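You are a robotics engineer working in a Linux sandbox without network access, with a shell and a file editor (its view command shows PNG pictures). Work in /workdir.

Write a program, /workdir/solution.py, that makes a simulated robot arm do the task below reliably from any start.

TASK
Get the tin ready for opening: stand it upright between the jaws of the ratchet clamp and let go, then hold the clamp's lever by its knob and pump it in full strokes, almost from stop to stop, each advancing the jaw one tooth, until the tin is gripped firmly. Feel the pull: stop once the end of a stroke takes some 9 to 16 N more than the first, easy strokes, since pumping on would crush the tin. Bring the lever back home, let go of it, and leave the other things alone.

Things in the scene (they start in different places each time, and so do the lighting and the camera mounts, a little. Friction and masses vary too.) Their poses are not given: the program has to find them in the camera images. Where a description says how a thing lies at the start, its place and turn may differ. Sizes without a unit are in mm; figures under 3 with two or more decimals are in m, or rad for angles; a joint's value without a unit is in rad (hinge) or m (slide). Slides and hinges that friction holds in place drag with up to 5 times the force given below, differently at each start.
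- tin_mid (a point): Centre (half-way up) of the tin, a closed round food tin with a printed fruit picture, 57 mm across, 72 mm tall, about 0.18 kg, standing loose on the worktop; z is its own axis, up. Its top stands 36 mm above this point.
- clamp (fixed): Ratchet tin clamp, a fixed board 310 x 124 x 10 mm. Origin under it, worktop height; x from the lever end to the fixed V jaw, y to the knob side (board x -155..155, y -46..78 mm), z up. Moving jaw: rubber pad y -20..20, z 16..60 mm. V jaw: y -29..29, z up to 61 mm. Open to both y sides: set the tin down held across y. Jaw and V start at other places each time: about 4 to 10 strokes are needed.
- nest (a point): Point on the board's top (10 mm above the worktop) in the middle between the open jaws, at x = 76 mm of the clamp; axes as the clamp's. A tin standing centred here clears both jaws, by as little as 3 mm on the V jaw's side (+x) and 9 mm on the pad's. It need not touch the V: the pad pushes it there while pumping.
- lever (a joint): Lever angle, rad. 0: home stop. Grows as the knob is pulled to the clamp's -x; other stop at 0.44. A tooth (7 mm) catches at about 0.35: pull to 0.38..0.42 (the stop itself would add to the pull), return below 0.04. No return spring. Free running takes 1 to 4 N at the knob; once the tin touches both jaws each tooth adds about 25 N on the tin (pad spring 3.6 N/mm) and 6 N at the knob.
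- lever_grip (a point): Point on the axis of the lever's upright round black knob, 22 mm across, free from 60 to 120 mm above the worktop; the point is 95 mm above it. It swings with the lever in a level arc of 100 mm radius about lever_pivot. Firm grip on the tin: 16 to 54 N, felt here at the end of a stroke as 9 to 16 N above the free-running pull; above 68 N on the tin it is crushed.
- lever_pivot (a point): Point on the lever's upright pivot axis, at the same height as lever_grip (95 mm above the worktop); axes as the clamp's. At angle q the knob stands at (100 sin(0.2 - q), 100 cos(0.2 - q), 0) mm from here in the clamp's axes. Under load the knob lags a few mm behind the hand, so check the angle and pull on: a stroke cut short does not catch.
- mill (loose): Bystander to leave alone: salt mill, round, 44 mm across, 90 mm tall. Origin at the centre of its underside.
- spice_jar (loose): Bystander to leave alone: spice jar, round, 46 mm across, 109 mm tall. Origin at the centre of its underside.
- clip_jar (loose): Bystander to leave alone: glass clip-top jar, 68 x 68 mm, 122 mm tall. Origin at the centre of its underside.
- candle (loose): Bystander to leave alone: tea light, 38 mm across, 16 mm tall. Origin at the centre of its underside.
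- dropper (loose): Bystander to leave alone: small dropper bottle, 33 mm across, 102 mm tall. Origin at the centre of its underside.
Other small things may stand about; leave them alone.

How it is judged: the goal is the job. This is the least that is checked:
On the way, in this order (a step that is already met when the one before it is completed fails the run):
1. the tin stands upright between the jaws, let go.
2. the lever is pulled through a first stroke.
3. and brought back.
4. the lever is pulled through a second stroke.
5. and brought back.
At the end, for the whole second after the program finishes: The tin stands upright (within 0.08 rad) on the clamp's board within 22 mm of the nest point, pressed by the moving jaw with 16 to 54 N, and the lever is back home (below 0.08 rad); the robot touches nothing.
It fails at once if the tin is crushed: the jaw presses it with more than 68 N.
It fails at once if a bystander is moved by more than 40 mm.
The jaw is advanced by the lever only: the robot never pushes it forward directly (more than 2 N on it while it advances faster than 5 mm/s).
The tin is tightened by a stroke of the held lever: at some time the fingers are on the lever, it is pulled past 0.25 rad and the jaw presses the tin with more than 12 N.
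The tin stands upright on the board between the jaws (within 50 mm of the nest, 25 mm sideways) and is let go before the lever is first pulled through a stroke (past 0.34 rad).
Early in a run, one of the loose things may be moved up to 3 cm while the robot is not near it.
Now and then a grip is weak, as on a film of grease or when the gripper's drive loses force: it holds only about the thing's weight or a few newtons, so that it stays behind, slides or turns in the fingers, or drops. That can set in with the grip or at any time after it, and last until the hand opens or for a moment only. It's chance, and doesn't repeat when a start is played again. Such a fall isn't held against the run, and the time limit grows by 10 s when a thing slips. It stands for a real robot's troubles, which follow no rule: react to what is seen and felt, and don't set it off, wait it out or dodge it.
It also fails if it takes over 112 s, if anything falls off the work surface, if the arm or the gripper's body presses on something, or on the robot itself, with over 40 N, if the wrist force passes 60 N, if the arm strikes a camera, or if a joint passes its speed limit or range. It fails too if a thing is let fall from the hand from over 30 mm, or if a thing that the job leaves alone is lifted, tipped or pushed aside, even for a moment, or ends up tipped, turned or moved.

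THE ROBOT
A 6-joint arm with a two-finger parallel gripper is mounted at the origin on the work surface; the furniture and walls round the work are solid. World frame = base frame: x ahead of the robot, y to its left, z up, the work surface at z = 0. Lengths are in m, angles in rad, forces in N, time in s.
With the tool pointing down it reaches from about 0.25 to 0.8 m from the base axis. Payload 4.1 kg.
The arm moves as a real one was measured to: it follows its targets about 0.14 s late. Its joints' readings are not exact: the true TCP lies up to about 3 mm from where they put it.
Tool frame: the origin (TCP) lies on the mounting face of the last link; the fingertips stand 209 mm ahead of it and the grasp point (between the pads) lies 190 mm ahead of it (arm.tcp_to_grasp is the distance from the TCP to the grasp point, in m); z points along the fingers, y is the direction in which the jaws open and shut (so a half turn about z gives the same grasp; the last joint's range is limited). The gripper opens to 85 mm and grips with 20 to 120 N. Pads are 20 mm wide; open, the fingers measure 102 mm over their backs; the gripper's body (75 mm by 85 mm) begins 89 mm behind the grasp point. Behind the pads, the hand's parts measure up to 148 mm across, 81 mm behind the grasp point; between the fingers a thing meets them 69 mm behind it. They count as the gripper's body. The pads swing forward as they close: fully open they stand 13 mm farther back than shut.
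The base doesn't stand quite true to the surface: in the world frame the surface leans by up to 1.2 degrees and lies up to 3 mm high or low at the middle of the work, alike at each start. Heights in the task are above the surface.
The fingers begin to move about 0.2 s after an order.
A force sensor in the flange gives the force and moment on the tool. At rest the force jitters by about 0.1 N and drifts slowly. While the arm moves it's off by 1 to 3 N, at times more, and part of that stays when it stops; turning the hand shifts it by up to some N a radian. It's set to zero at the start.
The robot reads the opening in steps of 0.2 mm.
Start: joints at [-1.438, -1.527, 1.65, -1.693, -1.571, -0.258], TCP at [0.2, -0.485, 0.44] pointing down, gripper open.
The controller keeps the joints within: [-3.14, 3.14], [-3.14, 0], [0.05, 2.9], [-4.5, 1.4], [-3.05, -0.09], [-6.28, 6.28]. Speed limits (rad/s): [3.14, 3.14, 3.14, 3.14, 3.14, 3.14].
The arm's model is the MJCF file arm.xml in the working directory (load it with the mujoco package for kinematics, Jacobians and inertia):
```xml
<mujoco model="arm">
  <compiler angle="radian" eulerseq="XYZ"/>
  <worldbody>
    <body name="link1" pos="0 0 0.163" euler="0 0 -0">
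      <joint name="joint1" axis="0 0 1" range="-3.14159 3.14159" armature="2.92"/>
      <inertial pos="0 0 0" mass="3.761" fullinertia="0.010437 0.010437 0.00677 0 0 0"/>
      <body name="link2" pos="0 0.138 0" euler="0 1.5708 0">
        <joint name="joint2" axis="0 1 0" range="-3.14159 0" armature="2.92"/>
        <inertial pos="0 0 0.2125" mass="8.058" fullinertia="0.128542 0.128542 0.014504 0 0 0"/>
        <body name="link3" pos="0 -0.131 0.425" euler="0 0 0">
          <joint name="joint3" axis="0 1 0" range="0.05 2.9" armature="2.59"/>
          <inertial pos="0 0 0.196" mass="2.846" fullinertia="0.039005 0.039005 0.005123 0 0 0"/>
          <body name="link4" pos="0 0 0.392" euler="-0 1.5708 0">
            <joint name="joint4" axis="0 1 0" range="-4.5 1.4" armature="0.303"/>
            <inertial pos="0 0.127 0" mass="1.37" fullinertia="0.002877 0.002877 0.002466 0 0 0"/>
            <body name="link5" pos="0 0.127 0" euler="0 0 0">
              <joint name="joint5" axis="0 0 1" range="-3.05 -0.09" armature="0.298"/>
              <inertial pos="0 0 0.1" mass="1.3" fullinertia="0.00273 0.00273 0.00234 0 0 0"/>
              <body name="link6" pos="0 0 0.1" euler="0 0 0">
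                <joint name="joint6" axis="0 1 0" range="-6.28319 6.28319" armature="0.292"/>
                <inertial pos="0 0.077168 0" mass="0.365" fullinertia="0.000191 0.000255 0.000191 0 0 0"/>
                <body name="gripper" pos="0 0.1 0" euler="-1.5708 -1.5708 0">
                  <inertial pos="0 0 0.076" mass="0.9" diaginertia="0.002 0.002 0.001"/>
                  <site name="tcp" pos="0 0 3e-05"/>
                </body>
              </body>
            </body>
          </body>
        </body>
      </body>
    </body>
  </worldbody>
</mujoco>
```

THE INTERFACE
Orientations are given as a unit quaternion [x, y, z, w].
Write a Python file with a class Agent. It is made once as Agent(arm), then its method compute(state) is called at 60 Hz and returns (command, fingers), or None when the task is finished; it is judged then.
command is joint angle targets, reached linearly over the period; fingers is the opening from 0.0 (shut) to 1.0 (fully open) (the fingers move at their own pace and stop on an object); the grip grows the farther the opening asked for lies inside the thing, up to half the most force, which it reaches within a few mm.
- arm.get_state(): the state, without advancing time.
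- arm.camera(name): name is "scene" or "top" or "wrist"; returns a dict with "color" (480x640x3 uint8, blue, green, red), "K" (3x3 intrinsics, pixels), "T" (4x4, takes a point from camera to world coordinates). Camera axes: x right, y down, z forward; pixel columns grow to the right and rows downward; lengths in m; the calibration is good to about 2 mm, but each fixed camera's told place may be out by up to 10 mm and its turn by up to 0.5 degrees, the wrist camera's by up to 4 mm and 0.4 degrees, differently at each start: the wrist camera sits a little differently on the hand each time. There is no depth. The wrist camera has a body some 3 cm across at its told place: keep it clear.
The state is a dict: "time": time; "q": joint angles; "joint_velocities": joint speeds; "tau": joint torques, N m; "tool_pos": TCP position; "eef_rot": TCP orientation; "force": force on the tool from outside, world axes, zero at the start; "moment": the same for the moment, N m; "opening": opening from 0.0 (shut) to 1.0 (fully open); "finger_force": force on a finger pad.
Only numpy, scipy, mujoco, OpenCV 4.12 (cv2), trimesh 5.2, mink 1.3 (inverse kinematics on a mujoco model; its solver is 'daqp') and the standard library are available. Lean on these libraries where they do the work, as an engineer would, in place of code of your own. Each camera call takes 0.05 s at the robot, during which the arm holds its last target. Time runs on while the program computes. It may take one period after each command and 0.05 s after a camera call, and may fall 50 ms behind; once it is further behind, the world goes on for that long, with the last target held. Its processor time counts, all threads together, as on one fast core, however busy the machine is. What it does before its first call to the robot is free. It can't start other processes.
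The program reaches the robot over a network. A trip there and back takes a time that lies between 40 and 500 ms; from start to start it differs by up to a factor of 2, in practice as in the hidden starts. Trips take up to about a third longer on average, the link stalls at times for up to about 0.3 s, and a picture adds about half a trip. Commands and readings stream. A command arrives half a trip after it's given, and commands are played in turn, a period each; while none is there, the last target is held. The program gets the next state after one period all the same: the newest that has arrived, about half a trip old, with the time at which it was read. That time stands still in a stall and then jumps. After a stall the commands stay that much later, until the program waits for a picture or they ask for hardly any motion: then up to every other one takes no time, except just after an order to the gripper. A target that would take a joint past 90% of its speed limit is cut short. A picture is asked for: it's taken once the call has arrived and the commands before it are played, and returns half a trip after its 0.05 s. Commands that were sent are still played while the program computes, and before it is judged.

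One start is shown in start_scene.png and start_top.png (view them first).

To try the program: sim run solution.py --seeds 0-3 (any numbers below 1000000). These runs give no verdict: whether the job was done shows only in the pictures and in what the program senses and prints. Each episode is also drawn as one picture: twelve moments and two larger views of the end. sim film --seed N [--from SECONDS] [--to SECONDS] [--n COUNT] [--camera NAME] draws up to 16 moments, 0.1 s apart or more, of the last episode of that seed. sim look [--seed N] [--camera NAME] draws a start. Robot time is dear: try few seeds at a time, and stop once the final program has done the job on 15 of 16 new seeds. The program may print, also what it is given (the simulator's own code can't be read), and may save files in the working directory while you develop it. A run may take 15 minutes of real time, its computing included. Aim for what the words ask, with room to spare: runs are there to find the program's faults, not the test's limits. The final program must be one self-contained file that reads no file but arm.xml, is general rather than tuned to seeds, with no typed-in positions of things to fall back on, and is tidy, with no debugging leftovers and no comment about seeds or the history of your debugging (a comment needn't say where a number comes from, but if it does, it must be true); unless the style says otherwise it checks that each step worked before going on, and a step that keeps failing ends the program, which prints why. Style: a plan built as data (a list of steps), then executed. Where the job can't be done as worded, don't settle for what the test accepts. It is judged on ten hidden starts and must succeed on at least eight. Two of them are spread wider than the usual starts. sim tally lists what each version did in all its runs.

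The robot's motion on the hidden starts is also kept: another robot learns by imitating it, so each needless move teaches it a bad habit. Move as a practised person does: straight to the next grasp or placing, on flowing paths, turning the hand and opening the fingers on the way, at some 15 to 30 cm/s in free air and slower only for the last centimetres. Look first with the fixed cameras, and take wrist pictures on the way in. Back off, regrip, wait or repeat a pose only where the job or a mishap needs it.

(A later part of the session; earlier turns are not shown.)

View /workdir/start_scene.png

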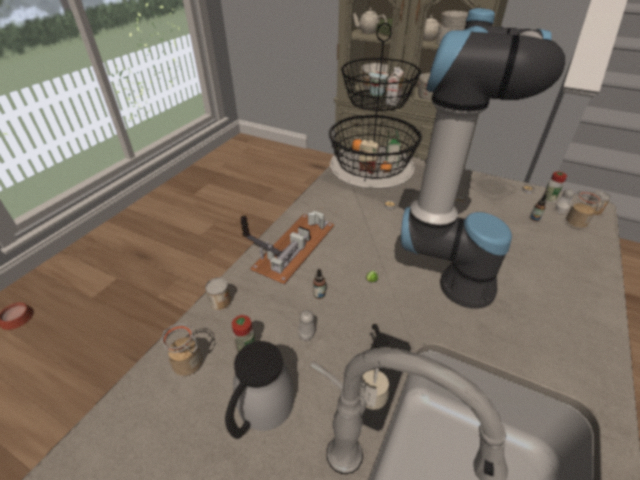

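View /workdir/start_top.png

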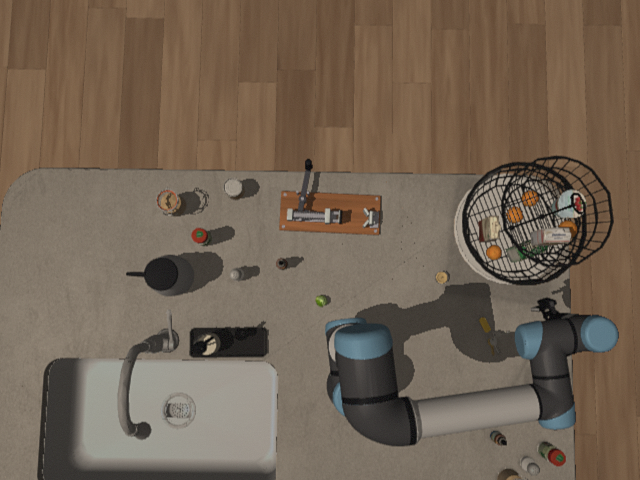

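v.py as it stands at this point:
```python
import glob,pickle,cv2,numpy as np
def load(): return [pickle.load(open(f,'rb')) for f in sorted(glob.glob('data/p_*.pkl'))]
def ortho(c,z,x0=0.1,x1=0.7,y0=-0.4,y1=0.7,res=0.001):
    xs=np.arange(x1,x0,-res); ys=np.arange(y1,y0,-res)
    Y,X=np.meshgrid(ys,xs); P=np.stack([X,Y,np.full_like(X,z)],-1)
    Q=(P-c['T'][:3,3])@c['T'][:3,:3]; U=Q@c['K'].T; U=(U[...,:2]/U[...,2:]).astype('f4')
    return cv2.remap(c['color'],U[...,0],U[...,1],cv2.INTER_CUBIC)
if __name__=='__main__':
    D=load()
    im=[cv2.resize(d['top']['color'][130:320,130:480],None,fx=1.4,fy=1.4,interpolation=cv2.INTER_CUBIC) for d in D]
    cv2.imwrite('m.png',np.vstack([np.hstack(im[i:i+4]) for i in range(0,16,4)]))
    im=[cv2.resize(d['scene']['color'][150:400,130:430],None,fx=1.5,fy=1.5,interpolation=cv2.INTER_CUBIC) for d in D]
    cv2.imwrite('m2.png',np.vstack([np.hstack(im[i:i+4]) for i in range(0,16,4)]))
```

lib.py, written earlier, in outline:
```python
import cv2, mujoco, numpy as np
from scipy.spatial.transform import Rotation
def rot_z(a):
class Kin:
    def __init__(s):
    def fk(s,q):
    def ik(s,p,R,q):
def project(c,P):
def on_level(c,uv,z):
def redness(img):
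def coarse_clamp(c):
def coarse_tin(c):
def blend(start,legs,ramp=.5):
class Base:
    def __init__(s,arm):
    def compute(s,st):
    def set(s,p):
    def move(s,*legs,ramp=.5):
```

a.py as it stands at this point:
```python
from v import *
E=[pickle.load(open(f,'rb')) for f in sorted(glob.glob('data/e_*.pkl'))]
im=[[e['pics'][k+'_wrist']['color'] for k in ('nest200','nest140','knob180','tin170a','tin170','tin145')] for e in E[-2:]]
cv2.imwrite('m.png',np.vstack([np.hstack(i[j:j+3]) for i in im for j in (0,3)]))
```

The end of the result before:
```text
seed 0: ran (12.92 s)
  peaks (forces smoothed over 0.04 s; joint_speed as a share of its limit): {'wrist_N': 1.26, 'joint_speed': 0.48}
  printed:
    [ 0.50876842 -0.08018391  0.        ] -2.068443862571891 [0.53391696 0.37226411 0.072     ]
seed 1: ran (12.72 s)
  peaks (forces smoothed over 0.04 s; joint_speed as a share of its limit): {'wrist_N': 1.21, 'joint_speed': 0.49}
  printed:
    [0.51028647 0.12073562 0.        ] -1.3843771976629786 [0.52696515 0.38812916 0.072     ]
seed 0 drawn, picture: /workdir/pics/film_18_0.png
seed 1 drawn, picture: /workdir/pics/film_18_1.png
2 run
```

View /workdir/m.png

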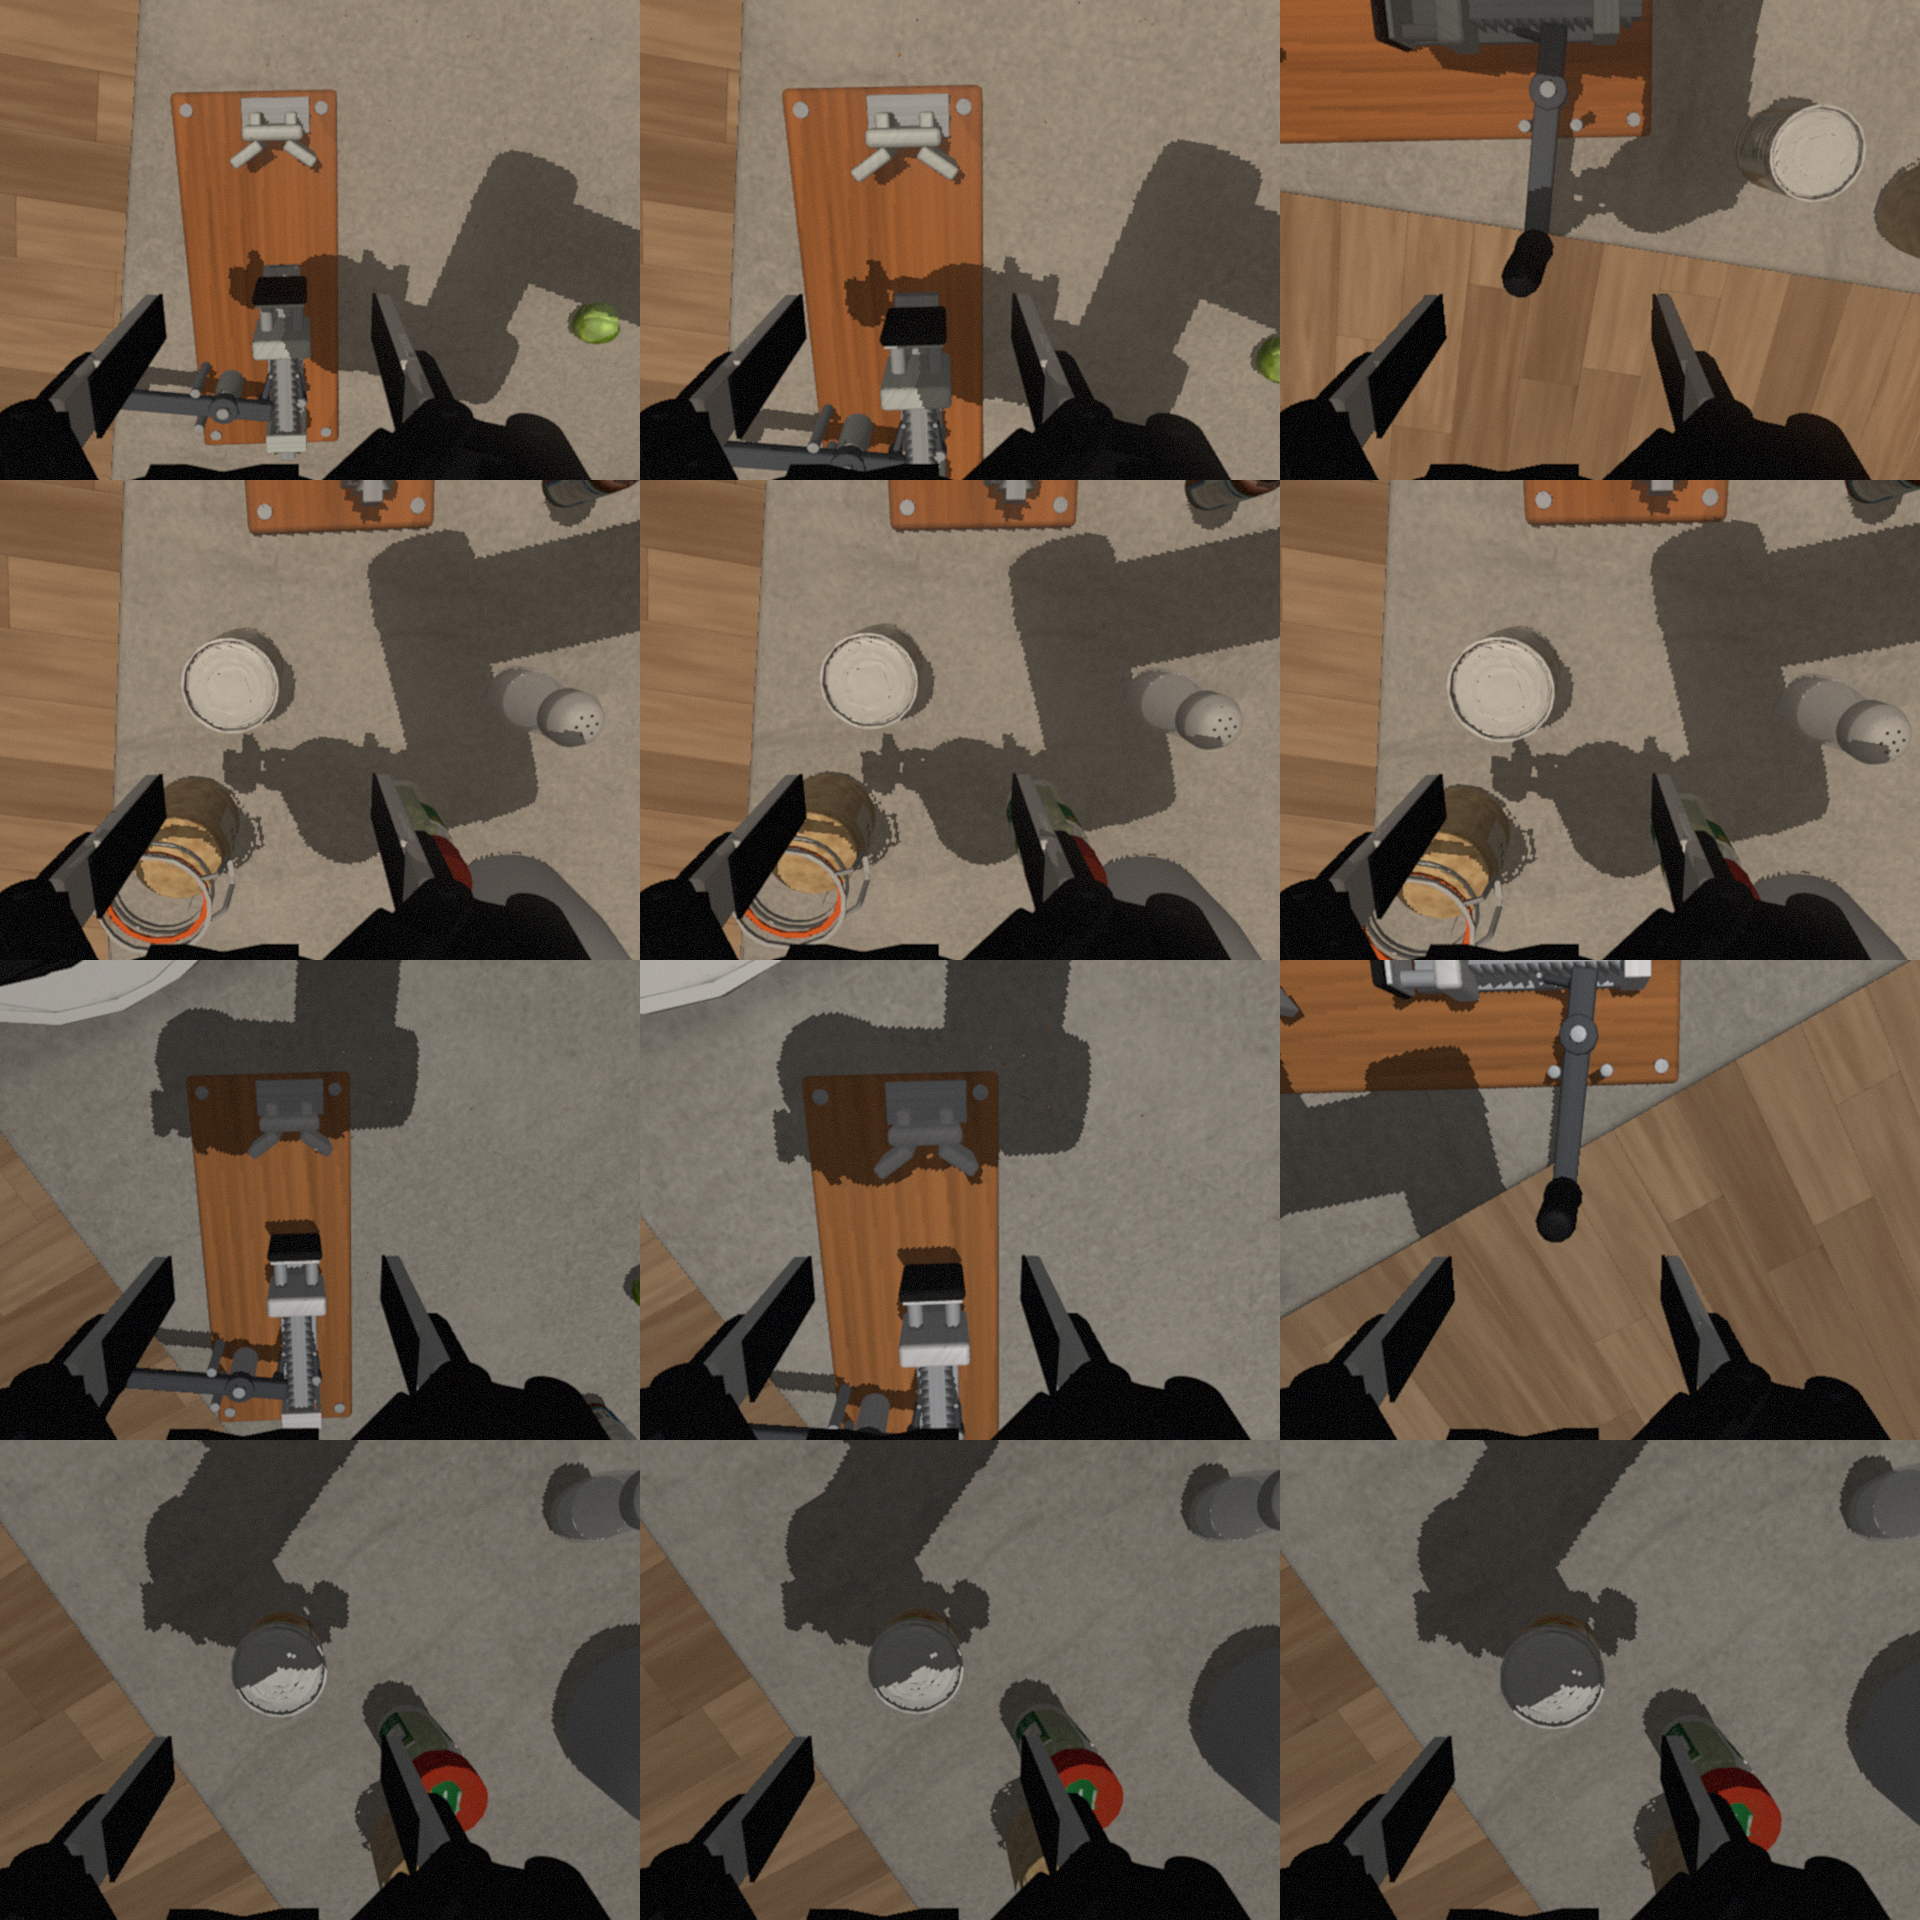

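```bash
cd /workdir; cat >> lib.py <<'E'
from scipy.optimize import least_squares
def sample(img,uv):
    uv=uv.astype('f4'); return cv2.remap(img,uv[...,0],uv[...,1],cv2.INTER_LINEAR,borderMode=cv2.BORDER_CONSTANT,borderValue=np.nan)
def edge_search(img,uv,n,reach):
    t=np.arange(-reach-1,reach+1.1,.5)
    pr=sample(img,uv[:,None]+t[:,None]*n[:,None])
    g=np.nan_to_num(pr[:,:-4]-pr[:,4:]); i=np.clip(g.argmax(1),1,g.shape[1]-2); r=np.arange(len(g))
    a,b,c=g[r,i-1],g[r,i],g[r,i+1]
    off=t[i+2]+.25*np.clip((a-c)/np.minimum(a-2*b+c,-1e-6),-2,2)
    return uv+off[:,None]*n,b
def board_pts():
    P=[];N=[]
    for y,s in((-.046,-1),(.078,1)):
        for x in np.linspace(-.145,.145,50): P.append([x,y,.009]);N.append([0,s,0])
    for s in(-1,1):
        for y in np.linspace(-.038,.07,25): P.append([s*.155,y,.009]);N.append([s,0,0])
    return np.array(P),np.array(N,float)
def fit_board(c,o,a,full=False):
    P,N=board_pts(); img=redness(c['color']); x=np.r_[o,a,0,0]
    def W(x,P): return P@(rot_z(x[3])@Rotation.from_rotvec([x[4],x[5],0]).as_matrix()).T+x[:3]
    for reach in(40,12,4):
        P2=P.copy(); P2[((c['T'][:3,3]-W(x,P))*(N@rot_z(x[3]).T)).sum(1)>0,2]=0.001
        uv=project(c,W(x,P2)); tn=project(c,W(x,P2+1e-3*np.cross(N,[0,0,1])))-uv; n=tn[:,::-1]*[1,-1]; n/=np.linalg.norm(n,axis=1)[:,None]
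        n*=np.sign(((project(c,W(x,P2+1e-3*N))-uv)*n).sum(1))[:,None]
        e,s=edge_search(img,uv,n,reach); ok=(s>.1)&(sample(img,(e-3*n)[None])[0]>.42)&(sample(img,(e+3*n)[None])[0]<.38)
        f=lambda x:np.r_[((project(c,W(x,P2[ok]))-e[ok])*n[ok]).sum(1),x[4:]*(1 if full and reach<5 else 1e3)]
        r=least_squares(f,x,loss='cauchy',f_scale=reach/8,x_scale=.01); x=r.x
    return x,ok.sum(),np.median(abs(r.fun)),e[ok]
E
cat > a.py <<'E'
from v import *
from lib import *
np.set_printoptions(precision=4,suppress=True,linewidth=150)
E=[pickle.load(open(f,'rb')) for f in sorted(glob.glob('data/e_*.pkl'))]
out=[]
for e in E:
    for k in ('nest200','nest140','knob180'):
        c=e['pics'][k+'_wrist']
        for full in (0,1):
            x,n,r,pts=fit_board(c,e['o'],e['a'],full); print(k,x,n,r, rot_z(x[3])@[x[4],x[5],0])
        im=c['color'].copy()
        for p in pts: cv2.circle(im,tuple(np.round(p).astype(int)),1,(0,255,0),-1)
        out.append(im)
    print(e['o'],e['a'])
cv2.imwrite('m.png',np.vstack([np.hstack(out[:3]),np.hstack(out[3:6])]))
D=load()
m=np.median([d['wrist']['color'] for d in D],0)
g=lambda im:cv2.resize((np.sqrt(im[280:480,60:460]/255.)*300).clip(0,255).astype('u1'),None,fx=4,fy=4,interpolation=cv2.INTER_CUBIC)
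cv2.imwrite('m2.png',np.vstack([g(D[1]['wrist']['color']),g(D[0]['wrist']['color'])]))
E
python3 a.py
```

View /workdir/m.png

View /workdir/m2.png

```text
nest200 [ 0.5216  0.1061  0.0007 -1.3624  0.0001 -0.0001] 134 0.1675001974056431 [-0.0001 -0.0001  0.    ]
nest200 [ 0.5216  0.1061  0.0001 -1.3626  0.0156  0.0002] 134 0.14903888167890106 [ 0.0035 -0.0152  0.    ]
nest140 [ 0.5213  0.1062  0.0007 -1.3644  0.     -0.0128] 112 0.08779576914953013 [-0.0125 -0.0026  0.    ]
nest140 [ 0.5213  0.1062  0.0005 -1.3644  0.0038 -0.0134] 112 0.08523220171996246 [-0.0123 -0.0065  0.    ]
knob180 [ 0.7518 -0.0578 -2.4773 -0.904   0.     -0.    ] 3 0.008088098075174077 [-0. -0.  0.]
knob180 [ 0.8039  0.0105 -3.3156 -0.7494 -0.     -0.    ] 3 0.008086441388354793 [-0. -0.  0.]
[0.5103 0.1207 0.    ] -1.3843771976629786
nest200 [ 0.5059 -0.0793  0.0011 -2.0406  0.      0.0065] 112 0.1533475676418238 [ 0.0057 -0.0029  0.    ]
nest200 [ 0.506  -0.0793  0.0003 -2.0411  0.0249  0.0156] 112 0.17895490804945774 [ 0.0027 -0.0292  0.    ]
nest140 [ 0.5055 -0.0789  0.0015 -2.0405  0.     -0.0001] 90 0.05684443429940329 [-0.  0.  0.]
nest140 [ 0.5054 -0.0789  0.001  -2.0405  0.0093 -0.0034] 90 0.051703829007495344 [-0.0072 -0.0067  0.    ]
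knob180 [ 0.5417 -0.0381 -0.3191 -2.0401  0.     -0.    ] 86 0.1379841900359517 [-0. -0.  0.]
knob180 [ 0.5422 -0.0377 -0.3195 -2.0402  0.0224 -0.0274] 86 0.12579048735246162 [-0.0346 -0.0076  0.    ]
[ 0.5088 -0.0802  0.    ] -2.068443862571891
```

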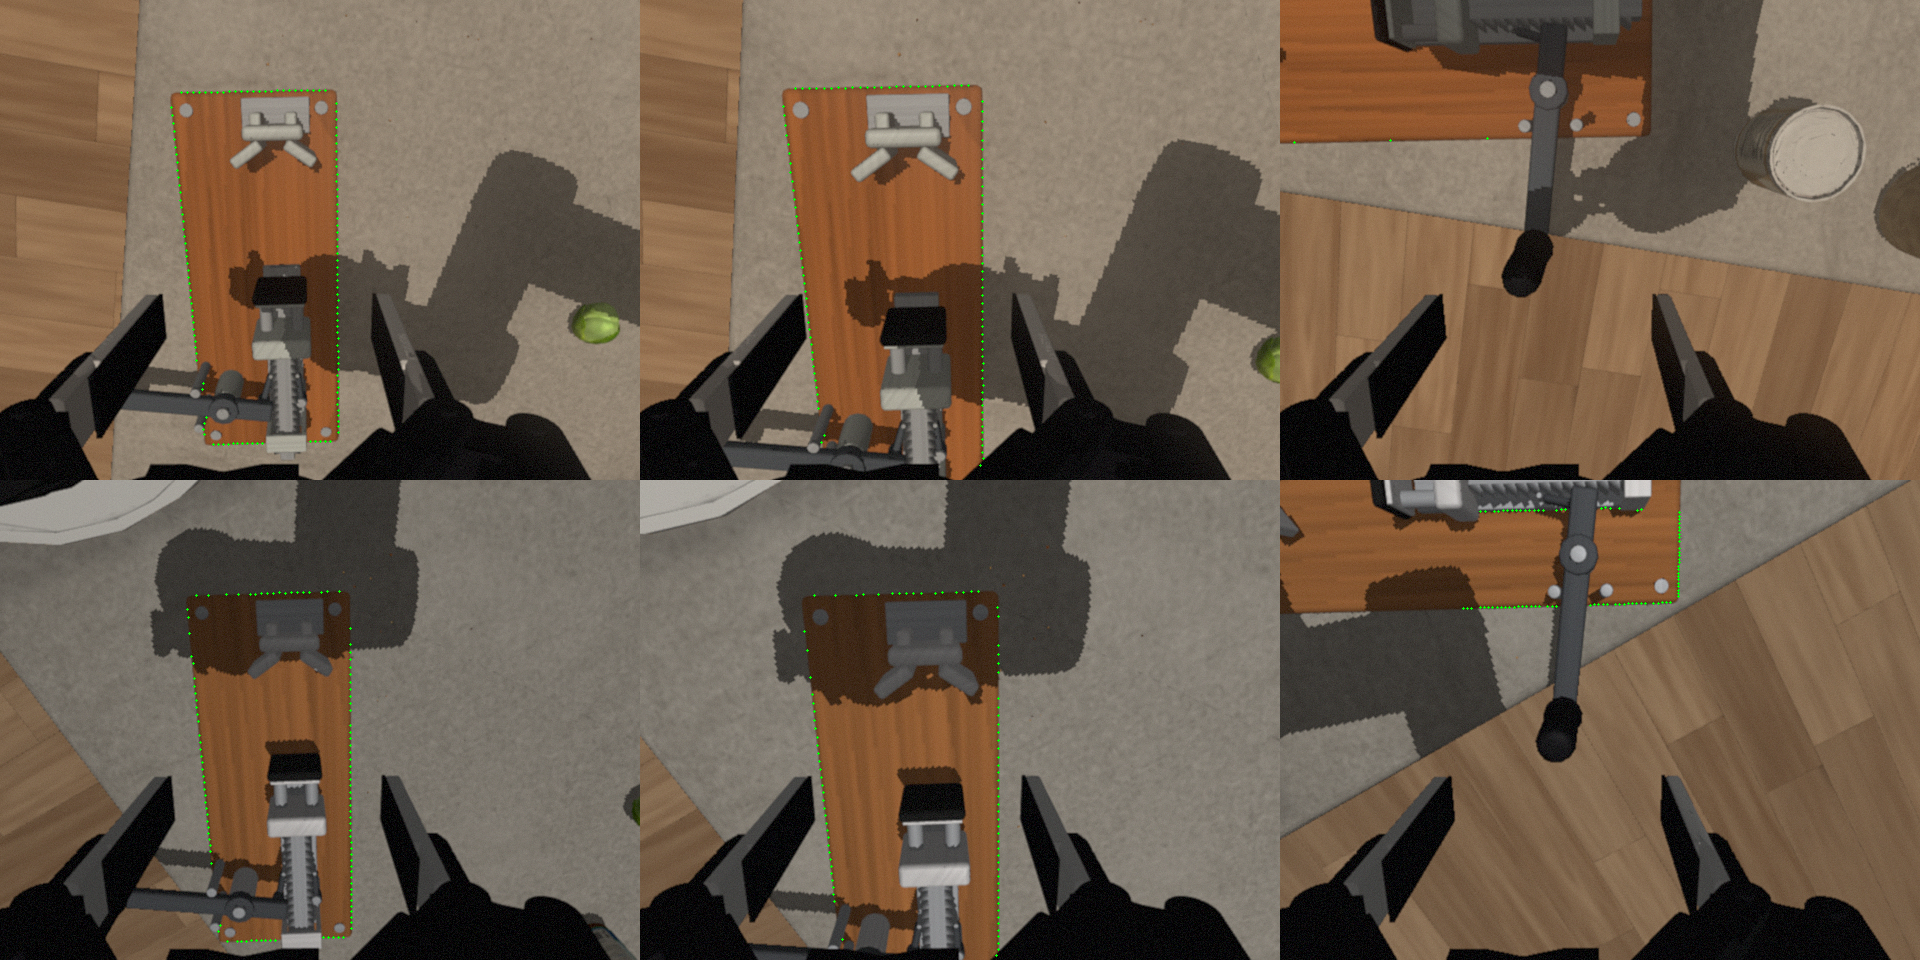

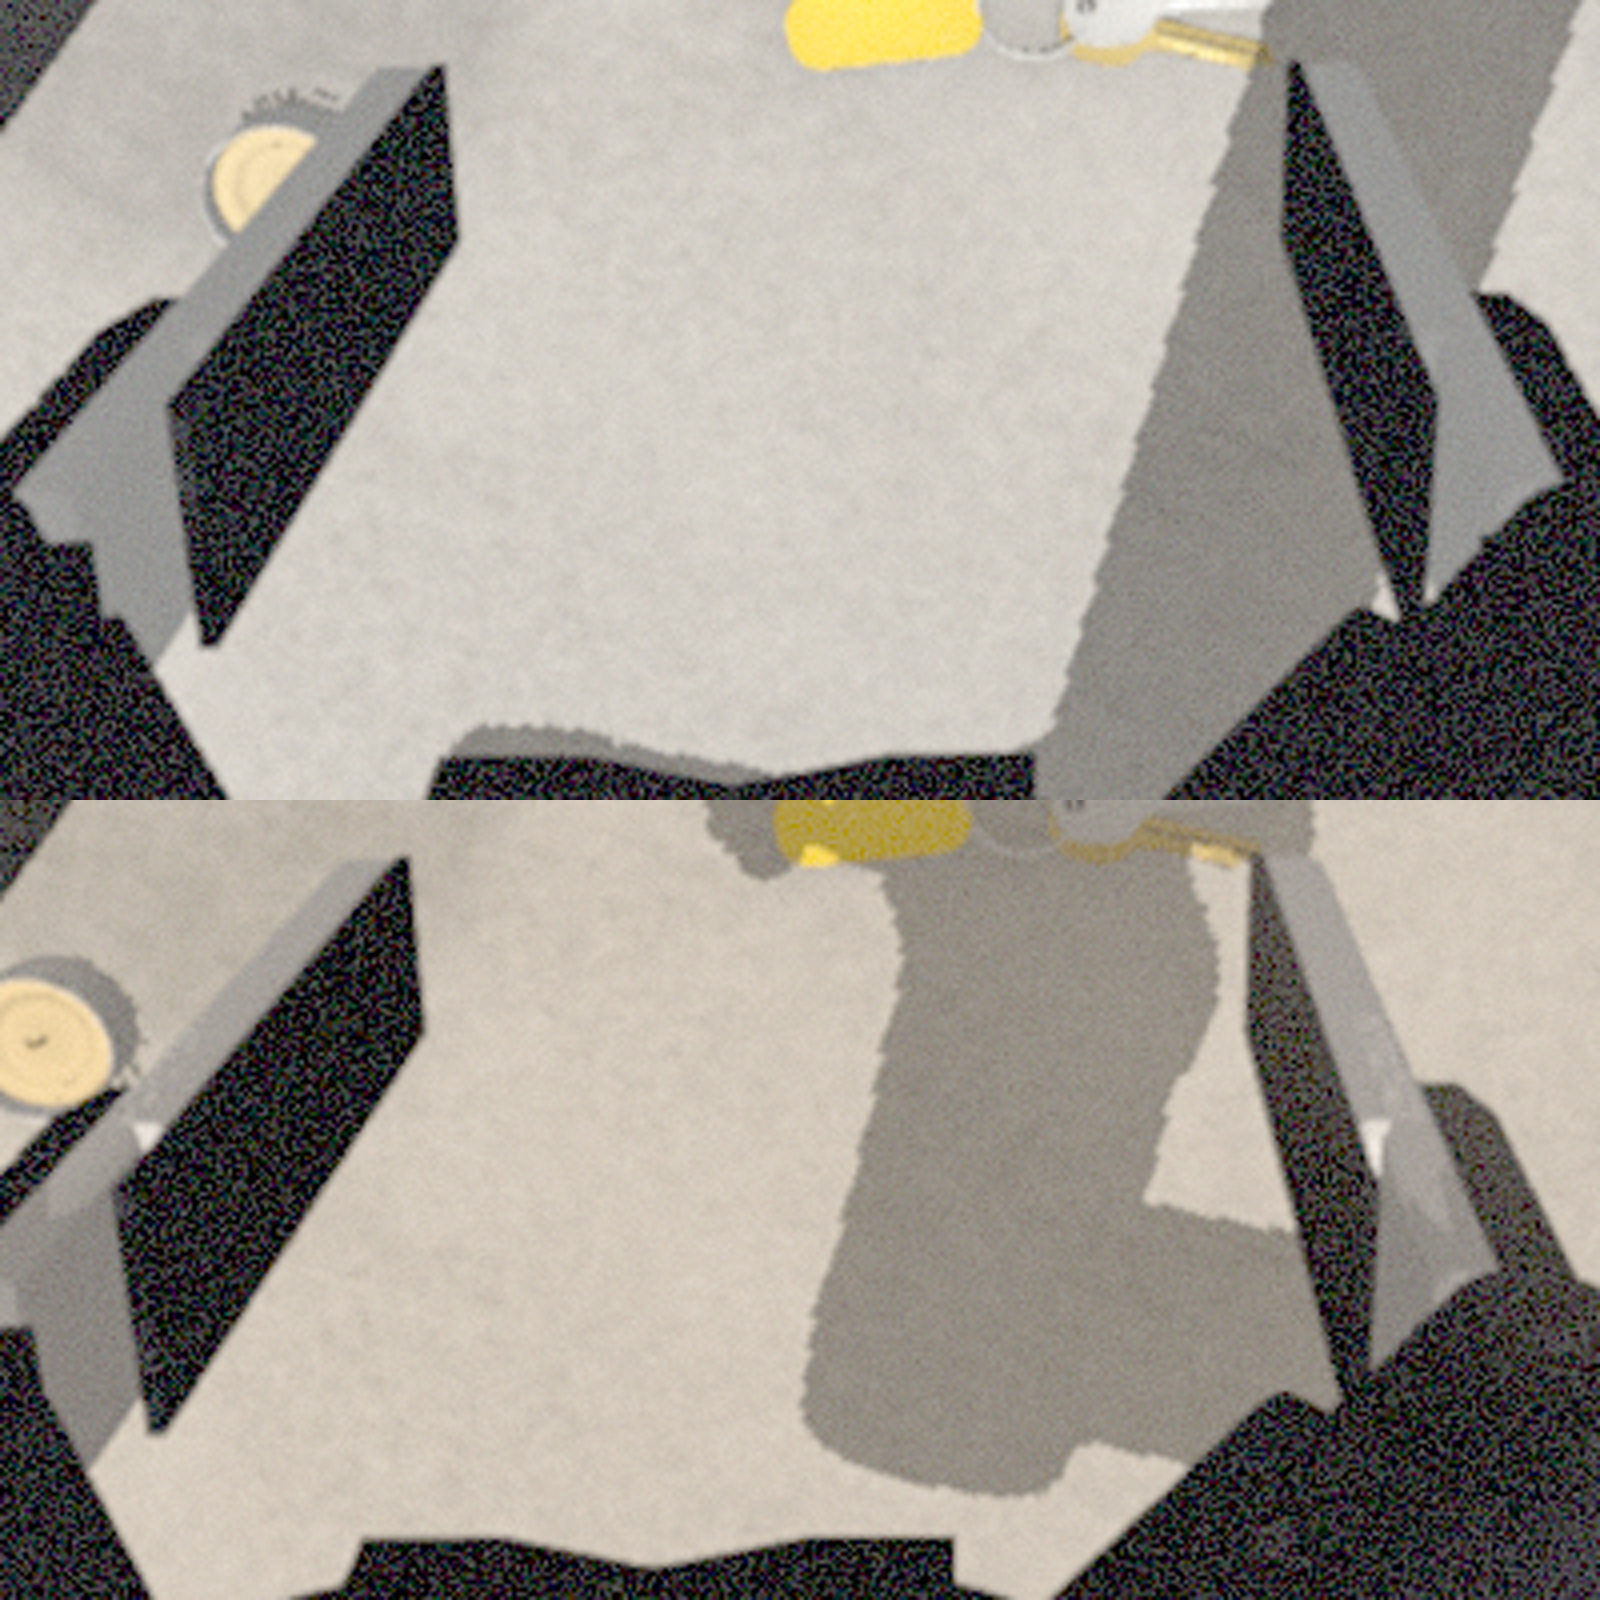

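```bash
cd /workdir; cat > a.py <<'E'
from v import *
from lib import *
np.set_printoptions(precision=4,suppress=True,linewidth=150)
D=load()
def toolT(st):
    H=np.eye(4);H[:3,:3]=Rotation.from_quat(st['eef_rot']).as_matrix();H[:3,3]=st['tool_pos'];return H
def edges(w,y,z0,z1):
    P=[];N=[]
    for s in(-1,1):
        for t in np.linspace(.15,.85,10):
            P+= [[w*(2*t-1),s*y,z1],[w*(2*t-1),s*y,z0],[-w,s*y,z0+(z1-z0)*t],[w,s*y,z0+(z1-z0)*t]]
            N+= [[0,0,1],[0,0,-1],[-1,0,0],[1,0,0]]
    return np.array(P),np.array(N,float)
res=[]
for d in D:
    c=dict(d['wrist']); c['T']=np.linalg.inv(toolT(d['st']))@c['T']
    img=-np.log(cv2.GaussianBlur(c['color'].astype('f4').mean(2),(0,0),1.)+12)
    P,N=edges(.011,.0425,.1585,.196); x=np.zeros(3)
    for reach in (14,6,3):
        uv=project(c,P+x); tn=project(c,P+x+1e-3*np.cross(N,[0,1,0]))-uv; n=tn[:,::-1]*[1,-1]; n/=np.linalg.norm(n,axis=1)[:,None]
        n*=np.sign(((project(c,P+x+1e-3*N)-uv)*n).sum(1))[:,None]
        e,s=edge_search(img,uv,n,reach); ok=s>.15
        f=lambda x:((project(c,P+x)-e)*n).sum(1)
        r=least_squares(lambda x:f(x)[ok],x,loss='cauchy',f_scale=reach/4,x_scale=.01); x=r.x
    print(x*1000,ok.sum(),np.median(f(x).reshape(2,10,4),1).ravel().round(1)); res.append(x)
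print(np.mean(res,0)*1e3,np.std(res,0)*1e3)
E=[pickle.load(open(f,'rb')) for f in sorted(glob.glob('data/e_*.pkl'))]
def ray(c,u): 
    r=c['T'][:3,:3]@np.linalg.solve(c['K'],[*u,1]); return c['T'][:3,3],r/np.linalg.norm(r)
for e,u1,u2,kn in zip(E,[(222.5,414),(238.5,432.5)],[(267.5,89),(298,73.5)],[(240,278),(276,263)]):
    c=e['pics']['nest200_wrist']; x=fit_board(c,e['o'],e['a'])[0]; loc=lambda p:(p-x[:3])@rot_z(x[3])
    (o,r),(p,s)=ray(c,u1),ray(e['pics']['knob180_wrist'],u2); t=np.linalg.lstsq(np.c_[r,-s],p-o,rcond=None)[0]; print(loc(o+t[0]*r),loc(p+t[1]*s), loc(on_level(e['pics']['knob180_wrist'],kn,.12)))
    print([loc(on_level(c,u1,z)) for z in (.05,.06,.07)])
    print(fit_board(e['pics']['start_top'],e['o'],e['a'])[:3])
    L=e['log']; print(len(L),L[-1,0], L[-1,1:8])
c=E[0]['pics']['knob180_wrist']['color']; c2=E[1]['pics']['knob180_wrist']['color']
g=lambda im:cv2.resize((np.sqrt(im/255.)*280).clip(0,255).astype('u1'),None,fx=3,fy=3,interpolation=cv2.INTER_CUBIC)
cv2.imwrite('m2.png',np.hstack([g(c[0:310,80:400]),g(c2[0:310,80:400])]))
E
python3 a.py
```

View /workdir/m2.png

```text
[ 0.468  -1.2809 -3.7842] 62 [ 0.   0.6  0.1  3.3 -0.3 -0.3  0.4  0.1]
[-0.293   2.4127 -4.3653] 62 [ 0.1  0.5  0.3  2.8 -0.4 -2.   0.6  0.1]
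[-1.7898  2.1673 -2.7243] 62 [ 0.1 -2.   2.5  0.3 -0.2 -0.7  0.2 -0.1]
[ 2.1341  1.3448 -4.7019] 65 [ 0.   1.   0.2  3.  -0.1 -1.2  0.6  0.2]
[ 3.9142  2.5605 -1.558 ] 64 [ 0.1  0.4  2.3  0.3 -0.4 -1.5  0.6  0.1]
[ 2.5321  1.434  -0.002 ] 62 [ 0.  -0.5  0.1  2.5 -0.3 -2.1  0.3 -0. ]
[ 1.7137  2.528  -6.0538] 64 [-0.1 -1.   0.3  2.6 -0.1 -2.4  0.5  0.3]
[ 1.6015  0.3536 -3.7808] 65 [ 0.1 -0.1  0.2  2.9 -0.  -1.4  0.2  0.1]
[ 0.1018  0.2986 -4.1302] 63 [ 0.1  1.3  2.8  0.4 -0.6 -0.4  0.2 -0.1]
[ 1.9559  2.9907 -3.1979] 60 [ 0.  -0.4  0.3  2.  -0.  -0.9 -0.1 -0.2]
[-0.4946 -1.0997 -0.9607] 64 [ 0.1 -0.6  0.2  2.5 -0.1  0.   0.5  0.2]
[-2.1518  2.8878 -1.6459] 62 [ 0.1  0.7  2.5  0.3 -0.1 -0.1  0.5  0.2]
[ 3.337   0.9551 -5.896 ] 63 [-0.1 -0.2  0.4  3.   0.1  0.   0.2  0.3]
[ 1.2247  3.6332 -4.1591] 61 [ 0.1  1.3  1.8  0.5 -0.4 -1.2  0.2 -0.1]
[ 0.2418  2.2168 -3.2144] 60 [ 0.2 -0.6  0.1  2.5 -0.4 -1.4  0.  -0.4]
[ 2.4259 -2.2394 -5.1366] 60 [ 0.1 -0.2  0.1  2.6 -0.3 -0.2  0.  -0.5]
[ 1.0576  1.3227 -3.4569] [1.6713 1.6532 1.6726]
[-0.0825  0.0452  0.0655] [-0.0805  0.0506  0.0654] [-0.0666  0.1485  0.1193]
[array([-0.0943,  0.0491,  0.0493]), array([-0.087 ,  0.0467,  0.0593]), array([-0.0798,  0.0442,  0.0693])]
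(array([ 0.5162,  0.1225, -0.0326, -1.3862, -0.    , -0.    ]), np.int64(105), np.float64(0.0943922642496054))
526 11.0417 [ 0.527   0.3881  0.145  -1.3844  0.5269  0.3881  0.1459]
[-0.0849  0.046   0.0625] [-0.0822  0.0535  0.062 ] [-0.069   0.1519  0.1189]
[array([-0.0955,  0.0489,  0.0489]), array([-0.0877,  0.0468,  0.0589]), array([-0.0799,  0.0446,  0.0689])]
(array([ 0.5088, -0.0802,  0.    , -2.0684,  0.    ,  0.    ]), np.int64(0), np.float64(0.0))
520 11.2 [ 0.5339  0.3723  0.145  -2.0684  0.5339  0.3722  0.1464]
```

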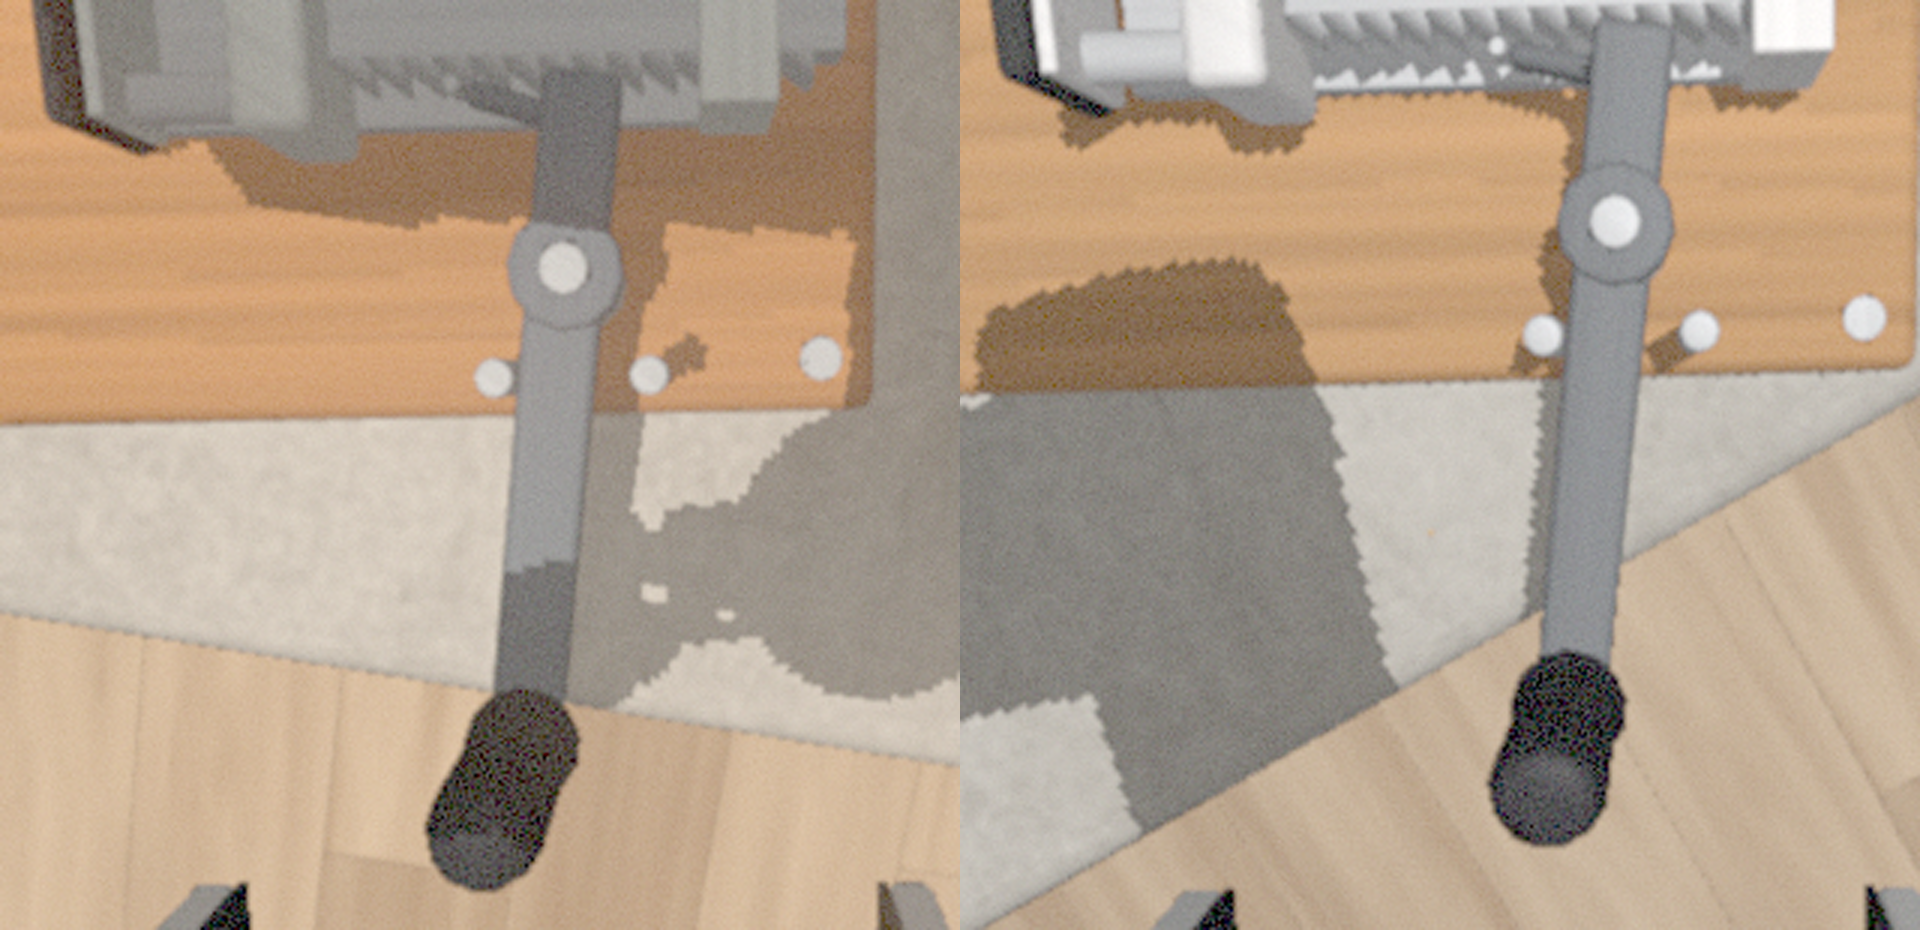

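```bash
cd /workdir; cat > a.py <<'E'
from v import *
from lib import *
np.set_printoptions(precision=4,suppress=True,linewidth=150)
D=load()
E=[pickle.load(open(f,'rb')) for f in sorted(glob.glob('data/e_*.pkl'))]
def edge(c,A,B,reach=25):
    P=np.linspace(A,B,80); uv=project(c,P); t=uv[-1]-uv[0]; n=np.array([t[1],-t[0]]); n/=np.linalg.norm(n)
    out=np.cross(np.subtract(B,A),[0,0,1]); n*=np.sign(n@(project(c,P[40]+.01*out)-uv[40]))
    e,s=edge_search(-cv2.GaussianBlur(redness(c['color']),(0,0),1),uv,np.tile(n,(80,1)),reach); ok=s>.05
    W=on_level(c,e[ok],0); k=1 if A[0]==B[0] else 0
    r=least_squares(lambda p:(W[:,1-k]-p[0]-p[1]*(W[:,k]-W[:,k].mean()))*1e3,[np.median(W[:,1-k]),0],loss='cauchy',f_scale=.5)
    return np.r_[r.x,W[:,k].mean(),ok.sum(),np.median(abs(r.fun))]
for d in D: print(edge(d['top'],[.62,-.25,0],[.62,.7,0],12), edge(d['wrist'],[-.1,-.645,0],[.2,-.645,0],35))
for e in E:
    for k,c in e['pics'].items():
        if 'wrist' in k and 'start' not in k: print(k,edge(c,[.62,c['pose'][1]-.25,0],[.62,c['pose'][1]+.1,0],30))
def toolT(st):
    H=np.eye(4);H[:3,:3]=Rotation.from_quat(st['eef_rot']).as_matrix();H[:3,3]=st['tool_pos'];return H
def edges(w,y,z0,z1):
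    P=[];N=[]
    for s in(-1,1):
        for t in np.linspace(.15,.85,10):
            P+= [[w*(2*t-1),s*y,z1],[w*(2*t-1),s*y,z0],[-w,s*y,z0+(z1-z0)*t],[w,s*y,z0+(z1-z0)*t]]
            N+= [[0,0,1],[0,0,-1],[-1,0,0],[1,0,0]]
    return np.array(P),np.array(N,float)
obs=[]
for d in D:
    c=dict(d['wrist']); c['T']=np.linalg.inv(toolT(d['st']))@c['T']
    img=-cv2.GaussianBlur(c['color'].astype('f4').mean(2),(0,0),.8)
    P,N=edges(.0105,.0425,.155,.1925); x=np.zeros(3)
    for reach in (14,6,4):
        uv=project(c,P+x); tn=project(c,P+x+1e-3*np.cross(N,[0,1,0]))-uv; n=tn[:,::-1]*[1,-1]; n/=np.linalg.norm(n,axis=1)[:,None]
        n*=np.sign(((project(c,P+x+1e-3*N)-uv)*n).sum(1))[:,None]
        e,s=edge_search(np.maximum(img,-45),uv,n,reach) if reach>4 else edge_search(img,uv,n,reach); ok=s>4
        x=least_squares(lambda x:((project(c,P+x)-e)*n).sum(1)[ok],x,loss='cauchy',f_scale=reach/4,x_scale=.01).x
    obs.append((c,e,n,ok,x))
def F(p):
    P,_=edges(*p[:4]); X=p[4:].reshape(-1,6)
    return np.concatenate([((project(c,P@Rotation.from_rotvec(x[3:]).as_matrix().T+x[:3])-e)*n).sum(1)[ok] for (c,e,n,ok,_),x in zip(obs,X)]+[X[:,2].mean()*1e3*np.ones(50),X[:,3:].ravel()*100])
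r=least_squares(F,np.r_[.0105,.0425,.155,.1925,np.concatenate([np.r_[o[4],0,0,0] for o in obs])],loss='soft_l1',f_scale=.5,x_scale=.01)
print(r.x[:4]*1e3,np.median(abs(r.fun)));X=r.x[4:].reshape(-1,6);print(X.mean(0)*1e3,X.std(0)*1e3)
E
python3 a.py
```

```text
[ 0.6458  0.001   0.2252 79.      0.4784] [-0.6708  0.018   0.0738 68.      0.0753]
[ 0.6573  0.0031  0.0214 43.      0.3036] [-0.6713  0.0169  0.072  67.      0.0518]
[ 0.5989  0.1224  0.1369 19.      5.1986] [-0.6707  0.0145  0.0738 68.      0.0906]
[ 0.6532 -0.0036  0.2266 79.      0.5533] [-0.6723  0.0097  0.1127 43.      0.0735]
numpy/_core/fromnumeric.py:3860: RuntimeWarning: Mean of empty slice.
  return _methods._mean(a, axis=axis, dtype=dtype,
numpy/_core/_methods.py:144: RuntimeWarning: invalid value encountered in scalar divide
  ret = ret.dtype.type(ret / rcount)
Traceback (most recent call last):
  File "/workdir/a.py", line 13, in <module>
    for d in D: print(edge(d['top'],[.62,-.25,0],[.62,.7,0],12), edge(d['wrist'],[-.1,-.645,0],[.2,-.645,0],35))
                                                                 ~~~~^^^^^^^^^^^^^^^^^^^^^^^^^^^^^^^^^^^^^^^^^^
  File "/workdir/a.py", line 11, in edge
    r=least_squares(lambda p:(W[:,1-k]-p[0]-p[1]*(W[:,k]-W[:,k].mean()))*1e3,[np.median(W[:,1-k]),0],loss='cauchy',f_scale=.5)
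ValueError: Initial guess is outside of provided bounds
```

```bash
cd /workdir; sed -i 's/\[.62,/[.65,/g; s/-.645/-.67/g; s/    W=on_level(c,e\[ok\],0)/    if ok.sum()<5: return None\n    W=on_level(c,e[ok],0)/' a.py; python3 a.py
```

```text
[ 0.6457  0.0011  0.225  80.      0.5362] [-0.6709  0.0178  0.0729 66.      0.0551]
[ 0.6597  0.0063  0.2251 80.      0.3652] [-0.6713  0.0169  0.0729 66.      0.0787]
[ 0.6648  0.0021  0.2278 79.      0.4711] [-0.6707  0.0145  0.0729 66.      0.1028]
[ 0.6532 -0.0036  0.225  80.      0.6157] [-0.6732  0.016   0.071  65.      0.0785]
[ 0.6525  0.007   0.233  49.      0.4456] [-0.6761  0.0133  0.0698 59.      0.0774]
[ 0.6439  0.0078  0.225  80.      0.5059] [-0.6733  0.0198  0.0711 65.      0.0802]
[ 0.6554 -0.0057  0.225  80.      0.4647] [-0.674   0.0176  0.0692 64.      0.0694]
[ 0.6605 -0.0046  0.2274 79.      0.4694] [-0.6728  0.0215  0.071  65.      0.0581]
[0.6539 0.0012 0.0807 6.     0.3375] [-0.6723  0.0138  0.0748 14.      0.0938]
[ 0.6667  0.0039  0.2251 80.      0.425 ] [-0.676   0.0163  0.0692 62.      0.0786]
[ 0.6529  0.0041  0.225  80.      0.4602] [-0.6698  0.0174  0.0747 67.      0.0818]
[ 0.6389 -0.0029  0.2249 80.      0.5034] [-0.671   0.0172  0.0729 66.      0.0759]
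[ 0.6574  0.0069  0.2262 79.      0.4748] [-0.6744  0.0135  0.0692 64.      0.0732]
[ 0.6671  0.0021  0.2252 80.      0.3949] [-0.6762  0.0157  0.0692 62.      0.0682]
[ 0.6512 -0.0064  0.2215 79.      0.4189] [-0.6725  0.0149  0.071  65.      0.0836]
[ 0.6519 -0.0006  0.2202 77.      0.2835] [-0.6712  0.0149  0.0729 66.      0.0806]
nest200_wrist [ 0.6592 -0.0234  0.0295 54.      0.1148]
nest140_wrist [ 0.6588 -0.0238  0.0363 51.      0.1173]
knob180_wrist [ 0.6607 -0.0231  0.1621 73.      0.0977]
tin170a_wrist [ 0.6599 -0.0232  0.3716 54.      0.1083]
tin170_wrist [ 0.6598 -0.0227  0.374  53.      0.1199]
tin145_wrist [ 0.6596 -0.0228  0.3784 51.      0.0847]
nest200_wrist [ 0.6587 -0.028  -0.1659 55.      0.0856]
nest140_wrist [ 0.658  -0.0296 -0.1374 41.      0.1478]
knob180_wrist [ 0.6606 -0.0227 -0.1637 78.      0.1049]
tin170a_wrist [ 0.6598 -0.0252  0.3277 64.      0.0948]
tin170_wrist [ 0.6599 -0.0253  0.3285 62.      0.094 ]
tin145_wrist [ 0.6594 -0.0255  0.3441 58.      0.0678]
[ 2.2546  8.884  48.189  56.7185] 0.2555157370606509
[62.5927 14.493   0.     13.078  -1.8109 10.1955] [0.3418 0.333  0.3541 3.1416 1.4982 3.757 ]
```

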